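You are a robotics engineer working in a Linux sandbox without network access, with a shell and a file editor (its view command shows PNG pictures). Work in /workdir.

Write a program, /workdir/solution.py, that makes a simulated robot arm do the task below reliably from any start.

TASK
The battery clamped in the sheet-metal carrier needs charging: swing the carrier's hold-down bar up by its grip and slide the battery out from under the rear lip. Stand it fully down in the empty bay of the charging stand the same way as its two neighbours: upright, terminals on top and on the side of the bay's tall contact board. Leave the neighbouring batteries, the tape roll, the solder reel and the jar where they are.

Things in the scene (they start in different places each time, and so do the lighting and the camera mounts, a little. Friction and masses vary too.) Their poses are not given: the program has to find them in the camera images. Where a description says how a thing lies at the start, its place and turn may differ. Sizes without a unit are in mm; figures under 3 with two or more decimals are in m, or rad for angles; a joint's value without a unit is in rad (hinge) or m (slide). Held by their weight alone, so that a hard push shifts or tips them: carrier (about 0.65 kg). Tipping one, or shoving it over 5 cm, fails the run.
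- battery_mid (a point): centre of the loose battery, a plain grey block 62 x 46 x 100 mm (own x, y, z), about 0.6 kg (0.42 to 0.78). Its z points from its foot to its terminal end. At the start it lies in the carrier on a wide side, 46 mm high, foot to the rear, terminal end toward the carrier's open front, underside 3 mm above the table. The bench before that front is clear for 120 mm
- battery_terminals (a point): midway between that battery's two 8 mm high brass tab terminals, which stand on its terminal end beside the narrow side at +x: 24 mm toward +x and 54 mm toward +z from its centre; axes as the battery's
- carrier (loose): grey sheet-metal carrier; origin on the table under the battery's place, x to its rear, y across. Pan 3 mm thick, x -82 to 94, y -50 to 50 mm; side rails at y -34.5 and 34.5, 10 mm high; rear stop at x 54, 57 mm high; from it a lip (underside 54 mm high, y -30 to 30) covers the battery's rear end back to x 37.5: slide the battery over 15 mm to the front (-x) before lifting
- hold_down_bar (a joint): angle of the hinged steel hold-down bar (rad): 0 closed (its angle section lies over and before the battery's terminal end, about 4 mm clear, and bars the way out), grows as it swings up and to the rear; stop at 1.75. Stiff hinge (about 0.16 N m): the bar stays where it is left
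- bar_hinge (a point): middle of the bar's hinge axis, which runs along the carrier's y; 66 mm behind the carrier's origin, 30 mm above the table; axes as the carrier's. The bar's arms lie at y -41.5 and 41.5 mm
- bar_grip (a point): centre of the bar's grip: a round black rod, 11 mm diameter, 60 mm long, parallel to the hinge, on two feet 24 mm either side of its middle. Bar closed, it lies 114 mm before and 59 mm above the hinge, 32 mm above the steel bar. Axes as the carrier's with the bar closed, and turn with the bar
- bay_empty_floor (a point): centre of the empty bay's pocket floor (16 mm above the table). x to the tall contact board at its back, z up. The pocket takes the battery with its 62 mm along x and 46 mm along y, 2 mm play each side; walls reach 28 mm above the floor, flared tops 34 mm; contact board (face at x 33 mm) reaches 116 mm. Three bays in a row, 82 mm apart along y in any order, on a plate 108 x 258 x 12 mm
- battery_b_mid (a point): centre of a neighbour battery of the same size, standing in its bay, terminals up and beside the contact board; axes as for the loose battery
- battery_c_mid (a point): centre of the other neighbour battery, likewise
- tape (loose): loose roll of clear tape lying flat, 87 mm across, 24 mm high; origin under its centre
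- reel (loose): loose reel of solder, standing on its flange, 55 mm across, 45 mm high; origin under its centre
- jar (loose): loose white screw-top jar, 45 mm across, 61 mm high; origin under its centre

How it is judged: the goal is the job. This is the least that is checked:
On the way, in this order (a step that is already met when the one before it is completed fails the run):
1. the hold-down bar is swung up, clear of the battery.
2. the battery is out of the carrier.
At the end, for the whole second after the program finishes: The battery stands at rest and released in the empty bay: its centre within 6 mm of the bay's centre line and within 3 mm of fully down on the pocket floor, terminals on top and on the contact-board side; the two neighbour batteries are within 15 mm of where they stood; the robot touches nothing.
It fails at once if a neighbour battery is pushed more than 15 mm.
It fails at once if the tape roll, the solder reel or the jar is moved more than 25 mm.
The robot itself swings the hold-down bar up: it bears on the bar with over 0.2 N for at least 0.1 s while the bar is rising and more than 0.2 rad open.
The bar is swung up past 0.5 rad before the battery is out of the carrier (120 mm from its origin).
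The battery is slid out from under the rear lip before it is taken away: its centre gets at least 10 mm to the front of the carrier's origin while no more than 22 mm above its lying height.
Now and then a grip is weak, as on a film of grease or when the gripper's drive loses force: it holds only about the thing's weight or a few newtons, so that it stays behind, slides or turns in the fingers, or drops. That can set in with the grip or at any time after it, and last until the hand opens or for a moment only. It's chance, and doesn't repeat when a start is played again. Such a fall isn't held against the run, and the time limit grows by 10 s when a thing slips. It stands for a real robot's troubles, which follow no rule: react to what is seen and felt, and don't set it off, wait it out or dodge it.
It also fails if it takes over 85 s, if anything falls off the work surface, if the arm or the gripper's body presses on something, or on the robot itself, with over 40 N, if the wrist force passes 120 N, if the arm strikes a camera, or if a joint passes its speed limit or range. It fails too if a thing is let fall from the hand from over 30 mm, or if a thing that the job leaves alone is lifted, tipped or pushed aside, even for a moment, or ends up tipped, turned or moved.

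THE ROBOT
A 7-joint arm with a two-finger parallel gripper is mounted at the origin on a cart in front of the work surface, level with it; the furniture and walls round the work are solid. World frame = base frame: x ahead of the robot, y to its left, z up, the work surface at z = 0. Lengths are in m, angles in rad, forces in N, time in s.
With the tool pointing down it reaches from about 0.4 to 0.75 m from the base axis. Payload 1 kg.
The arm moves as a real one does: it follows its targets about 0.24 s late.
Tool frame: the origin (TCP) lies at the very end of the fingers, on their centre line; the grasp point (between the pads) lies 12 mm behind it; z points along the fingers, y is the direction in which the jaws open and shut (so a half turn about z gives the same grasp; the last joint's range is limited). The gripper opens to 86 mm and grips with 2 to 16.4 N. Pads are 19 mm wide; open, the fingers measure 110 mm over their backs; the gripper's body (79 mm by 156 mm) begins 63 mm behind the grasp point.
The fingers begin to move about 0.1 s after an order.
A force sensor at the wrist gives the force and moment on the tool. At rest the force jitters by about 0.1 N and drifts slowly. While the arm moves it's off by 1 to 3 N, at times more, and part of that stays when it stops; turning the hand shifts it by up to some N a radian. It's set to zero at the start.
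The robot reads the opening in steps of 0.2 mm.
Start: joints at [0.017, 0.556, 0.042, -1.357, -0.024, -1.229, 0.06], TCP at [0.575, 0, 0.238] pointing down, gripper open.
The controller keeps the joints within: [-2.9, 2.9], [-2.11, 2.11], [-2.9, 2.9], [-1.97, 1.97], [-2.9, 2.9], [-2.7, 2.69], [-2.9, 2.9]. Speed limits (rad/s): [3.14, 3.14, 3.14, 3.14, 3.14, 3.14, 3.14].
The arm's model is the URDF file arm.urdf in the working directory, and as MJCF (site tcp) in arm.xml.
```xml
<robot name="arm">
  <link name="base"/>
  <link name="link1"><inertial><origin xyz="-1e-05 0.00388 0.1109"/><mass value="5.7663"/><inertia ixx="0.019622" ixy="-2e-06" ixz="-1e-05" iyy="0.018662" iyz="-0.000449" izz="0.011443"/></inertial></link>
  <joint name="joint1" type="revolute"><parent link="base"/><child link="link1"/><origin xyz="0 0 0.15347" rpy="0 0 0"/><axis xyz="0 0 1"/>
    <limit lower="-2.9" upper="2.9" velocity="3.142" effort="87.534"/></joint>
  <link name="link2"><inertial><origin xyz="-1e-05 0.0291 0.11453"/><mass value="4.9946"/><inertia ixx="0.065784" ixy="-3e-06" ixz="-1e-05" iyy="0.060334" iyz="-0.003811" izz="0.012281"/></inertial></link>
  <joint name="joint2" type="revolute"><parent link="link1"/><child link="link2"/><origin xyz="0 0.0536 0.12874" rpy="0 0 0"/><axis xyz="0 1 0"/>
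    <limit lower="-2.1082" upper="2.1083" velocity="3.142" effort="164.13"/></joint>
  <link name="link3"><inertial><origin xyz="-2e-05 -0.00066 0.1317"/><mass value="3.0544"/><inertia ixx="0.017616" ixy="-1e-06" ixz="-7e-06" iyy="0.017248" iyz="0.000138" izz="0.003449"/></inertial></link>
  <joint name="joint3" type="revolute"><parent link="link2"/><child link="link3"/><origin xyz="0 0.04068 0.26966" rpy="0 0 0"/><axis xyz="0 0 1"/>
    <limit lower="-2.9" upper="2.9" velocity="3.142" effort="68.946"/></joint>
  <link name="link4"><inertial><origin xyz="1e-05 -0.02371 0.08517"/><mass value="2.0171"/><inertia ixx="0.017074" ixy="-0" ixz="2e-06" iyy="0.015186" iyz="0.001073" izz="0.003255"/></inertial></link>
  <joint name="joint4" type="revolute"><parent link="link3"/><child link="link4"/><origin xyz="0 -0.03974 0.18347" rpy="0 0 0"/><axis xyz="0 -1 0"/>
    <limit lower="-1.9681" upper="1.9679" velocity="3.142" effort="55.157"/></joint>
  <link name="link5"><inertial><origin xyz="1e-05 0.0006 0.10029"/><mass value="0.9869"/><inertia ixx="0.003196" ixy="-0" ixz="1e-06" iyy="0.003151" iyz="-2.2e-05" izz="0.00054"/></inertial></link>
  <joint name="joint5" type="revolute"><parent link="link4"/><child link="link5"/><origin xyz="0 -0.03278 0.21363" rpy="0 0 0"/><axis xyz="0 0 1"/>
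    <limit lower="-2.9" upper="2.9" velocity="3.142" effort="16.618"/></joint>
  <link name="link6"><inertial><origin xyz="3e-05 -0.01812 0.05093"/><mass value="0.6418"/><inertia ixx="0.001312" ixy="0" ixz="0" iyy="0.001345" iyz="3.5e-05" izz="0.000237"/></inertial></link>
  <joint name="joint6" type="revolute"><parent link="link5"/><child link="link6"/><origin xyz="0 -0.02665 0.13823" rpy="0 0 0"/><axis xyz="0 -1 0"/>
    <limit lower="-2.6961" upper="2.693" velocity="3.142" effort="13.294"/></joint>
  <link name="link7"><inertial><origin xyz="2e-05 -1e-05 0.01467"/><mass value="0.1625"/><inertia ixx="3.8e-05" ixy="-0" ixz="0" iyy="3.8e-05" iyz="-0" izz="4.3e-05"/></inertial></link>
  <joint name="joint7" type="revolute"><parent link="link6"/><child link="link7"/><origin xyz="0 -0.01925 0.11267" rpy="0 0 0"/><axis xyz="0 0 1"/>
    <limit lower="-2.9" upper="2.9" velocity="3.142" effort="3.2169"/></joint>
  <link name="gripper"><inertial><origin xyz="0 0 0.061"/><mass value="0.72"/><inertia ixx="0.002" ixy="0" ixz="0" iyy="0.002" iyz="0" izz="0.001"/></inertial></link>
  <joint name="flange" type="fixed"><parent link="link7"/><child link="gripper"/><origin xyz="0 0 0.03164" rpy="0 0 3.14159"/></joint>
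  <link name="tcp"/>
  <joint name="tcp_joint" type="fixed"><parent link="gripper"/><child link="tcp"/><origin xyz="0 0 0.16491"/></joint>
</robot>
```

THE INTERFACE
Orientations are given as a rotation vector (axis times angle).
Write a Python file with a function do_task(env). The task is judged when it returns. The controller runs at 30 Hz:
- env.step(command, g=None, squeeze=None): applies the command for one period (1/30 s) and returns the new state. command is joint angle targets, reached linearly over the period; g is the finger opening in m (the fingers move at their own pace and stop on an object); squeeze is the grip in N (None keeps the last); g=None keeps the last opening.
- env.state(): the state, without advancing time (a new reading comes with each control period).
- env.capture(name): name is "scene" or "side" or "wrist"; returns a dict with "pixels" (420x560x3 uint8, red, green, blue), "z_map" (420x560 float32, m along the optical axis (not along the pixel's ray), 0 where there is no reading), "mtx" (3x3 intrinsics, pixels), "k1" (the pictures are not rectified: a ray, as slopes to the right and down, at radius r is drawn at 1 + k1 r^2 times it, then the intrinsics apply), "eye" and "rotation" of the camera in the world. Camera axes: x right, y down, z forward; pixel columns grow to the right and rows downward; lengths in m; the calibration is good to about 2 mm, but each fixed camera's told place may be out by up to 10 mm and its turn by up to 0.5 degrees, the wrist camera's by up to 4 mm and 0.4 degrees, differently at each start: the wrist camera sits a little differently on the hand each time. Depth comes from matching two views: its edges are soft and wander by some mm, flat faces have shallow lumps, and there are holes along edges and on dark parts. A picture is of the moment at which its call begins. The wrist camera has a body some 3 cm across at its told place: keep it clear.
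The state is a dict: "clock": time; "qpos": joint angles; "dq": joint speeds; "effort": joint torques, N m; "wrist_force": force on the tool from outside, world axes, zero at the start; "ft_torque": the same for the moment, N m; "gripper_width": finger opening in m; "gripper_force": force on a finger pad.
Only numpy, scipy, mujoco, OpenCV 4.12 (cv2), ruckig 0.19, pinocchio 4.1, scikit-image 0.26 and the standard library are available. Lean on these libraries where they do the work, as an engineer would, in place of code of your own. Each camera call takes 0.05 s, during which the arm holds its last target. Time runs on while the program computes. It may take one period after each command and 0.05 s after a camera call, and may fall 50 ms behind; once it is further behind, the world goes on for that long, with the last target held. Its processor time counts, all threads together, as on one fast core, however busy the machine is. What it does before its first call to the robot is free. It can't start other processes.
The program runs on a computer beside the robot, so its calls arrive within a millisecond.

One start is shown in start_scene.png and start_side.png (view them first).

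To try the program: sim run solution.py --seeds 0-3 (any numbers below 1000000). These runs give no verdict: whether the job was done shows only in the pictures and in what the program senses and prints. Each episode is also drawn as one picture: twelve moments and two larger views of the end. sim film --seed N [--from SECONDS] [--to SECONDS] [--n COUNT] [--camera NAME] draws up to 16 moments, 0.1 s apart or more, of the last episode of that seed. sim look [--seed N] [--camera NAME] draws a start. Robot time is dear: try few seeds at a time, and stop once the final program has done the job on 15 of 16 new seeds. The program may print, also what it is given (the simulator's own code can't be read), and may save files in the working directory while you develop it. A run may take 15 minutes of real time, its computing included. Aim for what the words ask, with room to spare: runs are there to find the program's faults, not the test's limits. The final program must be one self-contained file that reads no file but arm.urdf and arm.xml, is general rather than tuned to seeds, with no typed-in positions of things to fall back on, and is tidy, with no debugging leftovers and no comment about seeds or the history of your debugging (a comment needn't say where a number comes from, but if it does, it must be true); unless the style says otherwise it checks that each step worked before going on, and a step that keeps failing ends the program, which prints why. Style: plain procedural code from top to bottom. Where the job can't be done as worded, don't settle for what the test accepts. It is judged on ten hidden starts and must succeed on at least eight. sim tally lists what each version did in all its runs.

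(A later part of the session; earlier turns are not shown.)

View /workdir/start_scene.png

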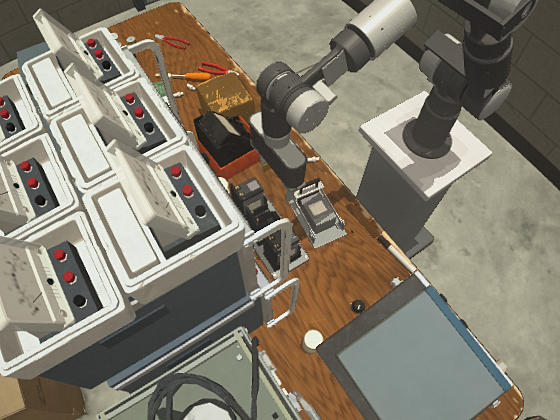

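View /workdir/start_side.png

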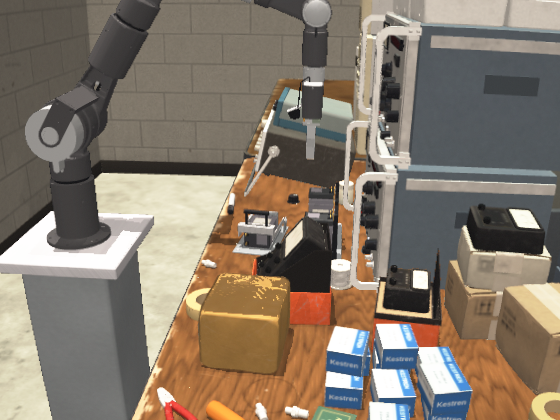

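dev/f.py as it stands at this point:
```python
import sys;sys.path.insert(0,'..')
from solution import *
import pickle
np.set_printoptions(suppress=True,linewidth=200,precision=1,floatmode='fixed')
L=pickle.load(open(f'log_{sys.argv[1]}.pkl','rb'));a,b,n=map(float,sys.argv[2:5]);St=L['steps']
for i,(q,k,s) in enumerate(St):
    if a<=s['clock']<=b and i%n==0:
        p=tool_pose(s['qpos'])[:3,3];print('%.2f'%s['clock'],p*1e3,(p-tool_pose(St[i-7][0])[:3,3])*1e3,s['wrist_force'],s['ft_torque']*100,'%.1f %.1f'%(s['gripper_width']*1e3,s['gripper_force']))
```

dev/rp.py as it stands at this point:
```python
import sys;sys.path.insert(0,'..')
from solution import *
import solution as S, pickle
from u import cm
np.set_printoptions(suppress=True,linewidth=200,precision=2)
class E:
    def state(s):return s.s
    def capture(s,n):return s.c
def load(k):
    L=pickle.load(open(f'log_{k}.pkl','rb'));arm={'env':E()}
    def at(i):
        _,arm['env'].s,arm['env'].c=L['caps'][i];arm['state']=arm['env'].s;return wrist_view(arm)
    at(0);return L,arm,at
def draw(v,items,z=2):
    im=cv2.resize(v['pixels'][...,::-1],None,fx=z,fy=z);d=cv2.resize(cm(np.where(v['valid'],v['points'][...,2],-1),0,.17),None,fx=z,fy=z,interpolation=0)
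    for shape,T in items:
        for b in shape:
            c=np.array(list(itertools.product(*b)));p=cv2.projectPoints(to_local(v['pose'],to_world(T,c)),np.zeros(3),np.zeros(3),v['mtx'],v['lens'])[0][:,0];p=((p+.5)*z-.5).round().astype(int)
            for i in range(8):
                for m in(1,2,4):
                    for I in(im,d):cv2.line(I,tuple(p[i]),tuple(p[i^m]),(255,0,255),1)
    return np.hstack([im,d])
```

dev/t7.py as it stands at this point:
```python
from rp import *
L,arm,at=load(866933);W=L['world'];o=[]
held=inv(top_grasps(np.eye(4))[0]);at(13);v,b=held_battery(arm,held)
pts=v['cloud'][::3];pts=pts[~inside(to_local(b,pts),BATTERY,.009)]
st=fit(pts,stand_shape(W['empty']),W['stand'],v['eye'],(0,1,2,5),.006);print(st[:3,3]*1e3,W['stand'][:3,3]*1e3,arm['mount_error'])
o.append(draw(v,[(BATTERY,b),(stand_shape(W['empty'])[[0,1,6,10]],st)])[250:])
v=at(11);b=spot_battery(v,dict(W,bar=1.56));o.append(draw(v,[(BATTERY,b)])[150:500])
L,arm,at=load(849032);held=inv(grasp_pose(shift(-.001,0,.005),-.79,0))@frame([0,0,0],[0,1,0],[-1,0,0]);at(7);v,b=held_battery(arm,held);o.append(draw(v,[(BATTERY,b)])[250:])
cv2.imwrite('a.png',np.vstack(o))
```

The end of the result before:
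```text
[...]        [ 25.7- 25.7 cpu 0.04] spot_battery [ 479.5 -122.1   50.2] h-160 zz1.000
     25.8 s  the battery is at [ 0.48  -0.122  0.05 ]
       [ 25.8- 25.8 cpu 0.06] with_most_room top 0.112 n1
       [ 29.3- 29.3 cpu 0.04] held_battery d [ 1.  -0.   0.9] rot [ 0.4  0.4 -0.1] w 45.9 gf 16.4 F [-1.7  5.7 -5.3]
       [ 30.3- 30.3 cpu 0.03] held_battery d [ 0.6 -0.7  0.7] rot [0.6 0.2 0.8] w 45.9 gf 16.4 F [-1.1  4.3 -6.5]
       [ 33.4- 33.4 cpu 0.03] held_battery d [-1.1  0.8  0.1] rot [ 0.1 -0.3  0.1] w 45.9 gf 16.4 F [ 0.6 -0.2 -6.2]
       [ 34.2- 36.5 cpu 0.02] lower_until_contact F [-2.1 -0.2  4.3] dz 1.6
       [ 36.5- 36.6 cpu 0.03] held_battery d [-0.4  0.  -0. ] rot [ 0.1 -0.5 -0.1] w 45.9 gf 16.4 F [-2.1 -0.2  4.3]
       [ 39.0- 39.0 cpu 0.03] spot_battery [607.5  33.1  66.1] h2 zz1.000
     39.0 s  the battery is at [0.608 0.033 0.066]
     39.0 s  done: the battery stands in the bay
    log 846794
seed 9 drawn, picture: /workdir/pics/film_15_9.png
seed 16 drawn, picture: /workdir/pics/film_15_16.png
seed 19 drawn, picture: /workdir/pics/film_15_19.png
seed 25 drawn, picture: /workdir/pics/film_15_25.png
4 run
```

```bash
cd /workdir/dev; python3 f.py 839404 5.2 9.6 5; cat > t7.py <<'E'
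from rp import *
L,arm,at=load(852657);W=L['world'];W.update(bar=1.56,carrier=shift(.4253,.1442)@turn(z=np.radians(102)))
v=at(5);bb=S.best_battery;R=[]
def f(*a):r=bb(*a);print(len(a[1]),r[0][:3,3],r[1]);R.append((BATTERY,r[0]));return r
S.best_battery=f;spot_battery(v,W)
cv2.imwrite('a.png',draw(v,R+[(CARRIER,W['carrier'])]))
E
python3 t7.py
```

View /workdir/dev/a.png

```text
5.33 [450.8 -49.0  79.9] [ 0.4 -0.6  1.4] [0.1 0.2 0.3] [-30.7   4.6  -0.6] 34.0 0.0
5.50 [450.7 -48.7  79.0] [ 0.3 -0.3  0.5] [0.0 0.1 0.4] [-29.9   5.6  -0.4] 34.0 0.0
5.67 [450.6 -48.6  78.7] [ 0.2 -0.2  0.2] [ 0.1 -0.2  0.6] [-19.8   2.1  -1.1] 11.4 0.7
5.83 [450.6 -48.3  78.8] [0.2 0.0 0.4] [-0.3  0.2  1.7] [-21.5   5.8  -1.2] 10.8 2.5
6.00 [450.6 -48.3  78.8] [0.2 0.0 0.3] [-0.3  0.2  2.3] [-16.3   4.2  -1.6] 10.8 2.5
6.17 [450.6 -48.4  78.6] [ 0.1 -0.4 -0.5] [ 0.3 -1.6  4.7] [-25.4  -6.8  -6.6] 10.8 2.5
6.33 [449.4 -44.9  82.7] [-1.6  0.1 -2.2] [ 0.2 -0.8 -1.9] [-72.3   3.0  -8.4] 10.8 2.5
6.50 [450.5 -38.8  92.3] [-1.7 -0.3 -3.1] [-0.1 -2.8  0.3] [-77.0  -4.4  -9.6] 10.8 2.5
6.67 [451.3 -29.9 102.3] [-2.5  0.6 -3.6] [ 0.2 -3.3 -0.7] [-67.7 -10.1 -10.0] 11.0 2.5
6.83 [452.3 -20.6 111.4] [-3.2  0.7 -3.9] [-0.0 -2.4 -0.9] [-63.3 -18.9 -10.3] 11.0 2.5
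7.00 [452.9 -10.2 119.3] [-4.6  1.0 -4.5] [ 1.4 -2.2  0.5] [-55.2 -23.1  -9.4] 11.0 2.5
7.17 [453.1  -0.7 125.9] [-6.6 -0.5 -5.0] [ 2.8 -0.5 -4.3] [-26.8 -30.8  -8.6] 11.0 2.5
7.33 [455.1   8.8 131.9] [-6.9 -2.8 -4.9] [ 0.6 -1.0 -1.0] [-40.3  -8.1  -4.1] 11.0 2.5
7.50 [457.5  19.4 137.1] [-6.8 -4.5 -4.2] [-0.6 -1.5  1.5] [-54.4   0.3  -1.9] 11.0 2.5
7.67 [460.9  33.5 142.5] [-6.0 -3.1 -2.0] [ 1.1 -1.0 -4.2] [-16.4 -18.3  -2.4] 11.0 2.5
7.83 [463.7  45.6 145.2] [-5.6 -3.9 -0.9] [-0.0 -2.0  0.1] [-29.6  -9.2  -1.2] 11.0 2.5
8.00 [466.6  57.9 146.3] [-5.3 -4.7  0.1] [ 0.2 -1.4  4.6] [-36.3   6.8  -3.7] 11.0 2.5
8.17 [469.7  71.1 145.5] [-4.7 -4.5  0.6] [-0.5 -1.6  5.4] [-27.2  10.3  -5.6] 11.0 2.5
8.33 [472.9  84.3 142.7] [-4.0 -4.1  0.7] [1.1 0.2 5.1] [-17.0   3.6  -4.2] 11.0 2.5
8.50 [475.9  97.2 138.4] [-3.4 -3.6  0.7] [-0.0  0.0  4.0] [-9.3 -4.0 -2.5] 11.0 2.5
8.67 [478.4 107.8 133.9] [-3.0 -3.4  1.0] [0.4 0.9 5.2] [ 0.3 -5.5 -2.1] 11.0 2.5
8.83 [480.0 114.0 130.8] [-2.3 -1.8  0.4] [-0.7  1.0  4.4] [10.3  9.0 -9.3] 11.0 2.5
9.00 [481.3 115.0 129.2] [-1.1 -1.2 -1.0] [0.3 0.2 0.3] [26.1 -6.5  0.3] 21.2 0.0
9.17 [482.0 115.4 129.8] [-0.4 -0.7 -0.3] [-0.0 -0.2  0.9] [25.0 -5.8 -0.2] 24.9 0.0
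9.33 [482.2 115.8 130.1] [-0.1 -0.3 -0.1] [0.1 0.1 0.7] [25.6 -6.5  0.0] 25.0 0.0
9.50 [482.0 116.5 131.1] [-0.4  0.2  0.6] [-0.1  0.2  0.7] [25.1 -6.1 -0.8] 25.0 0.0
1885 [0.43 0.14 0.03] 0.9039480657127715
1405 [0.61 0.34 0.07] 0.9092039800995025
```

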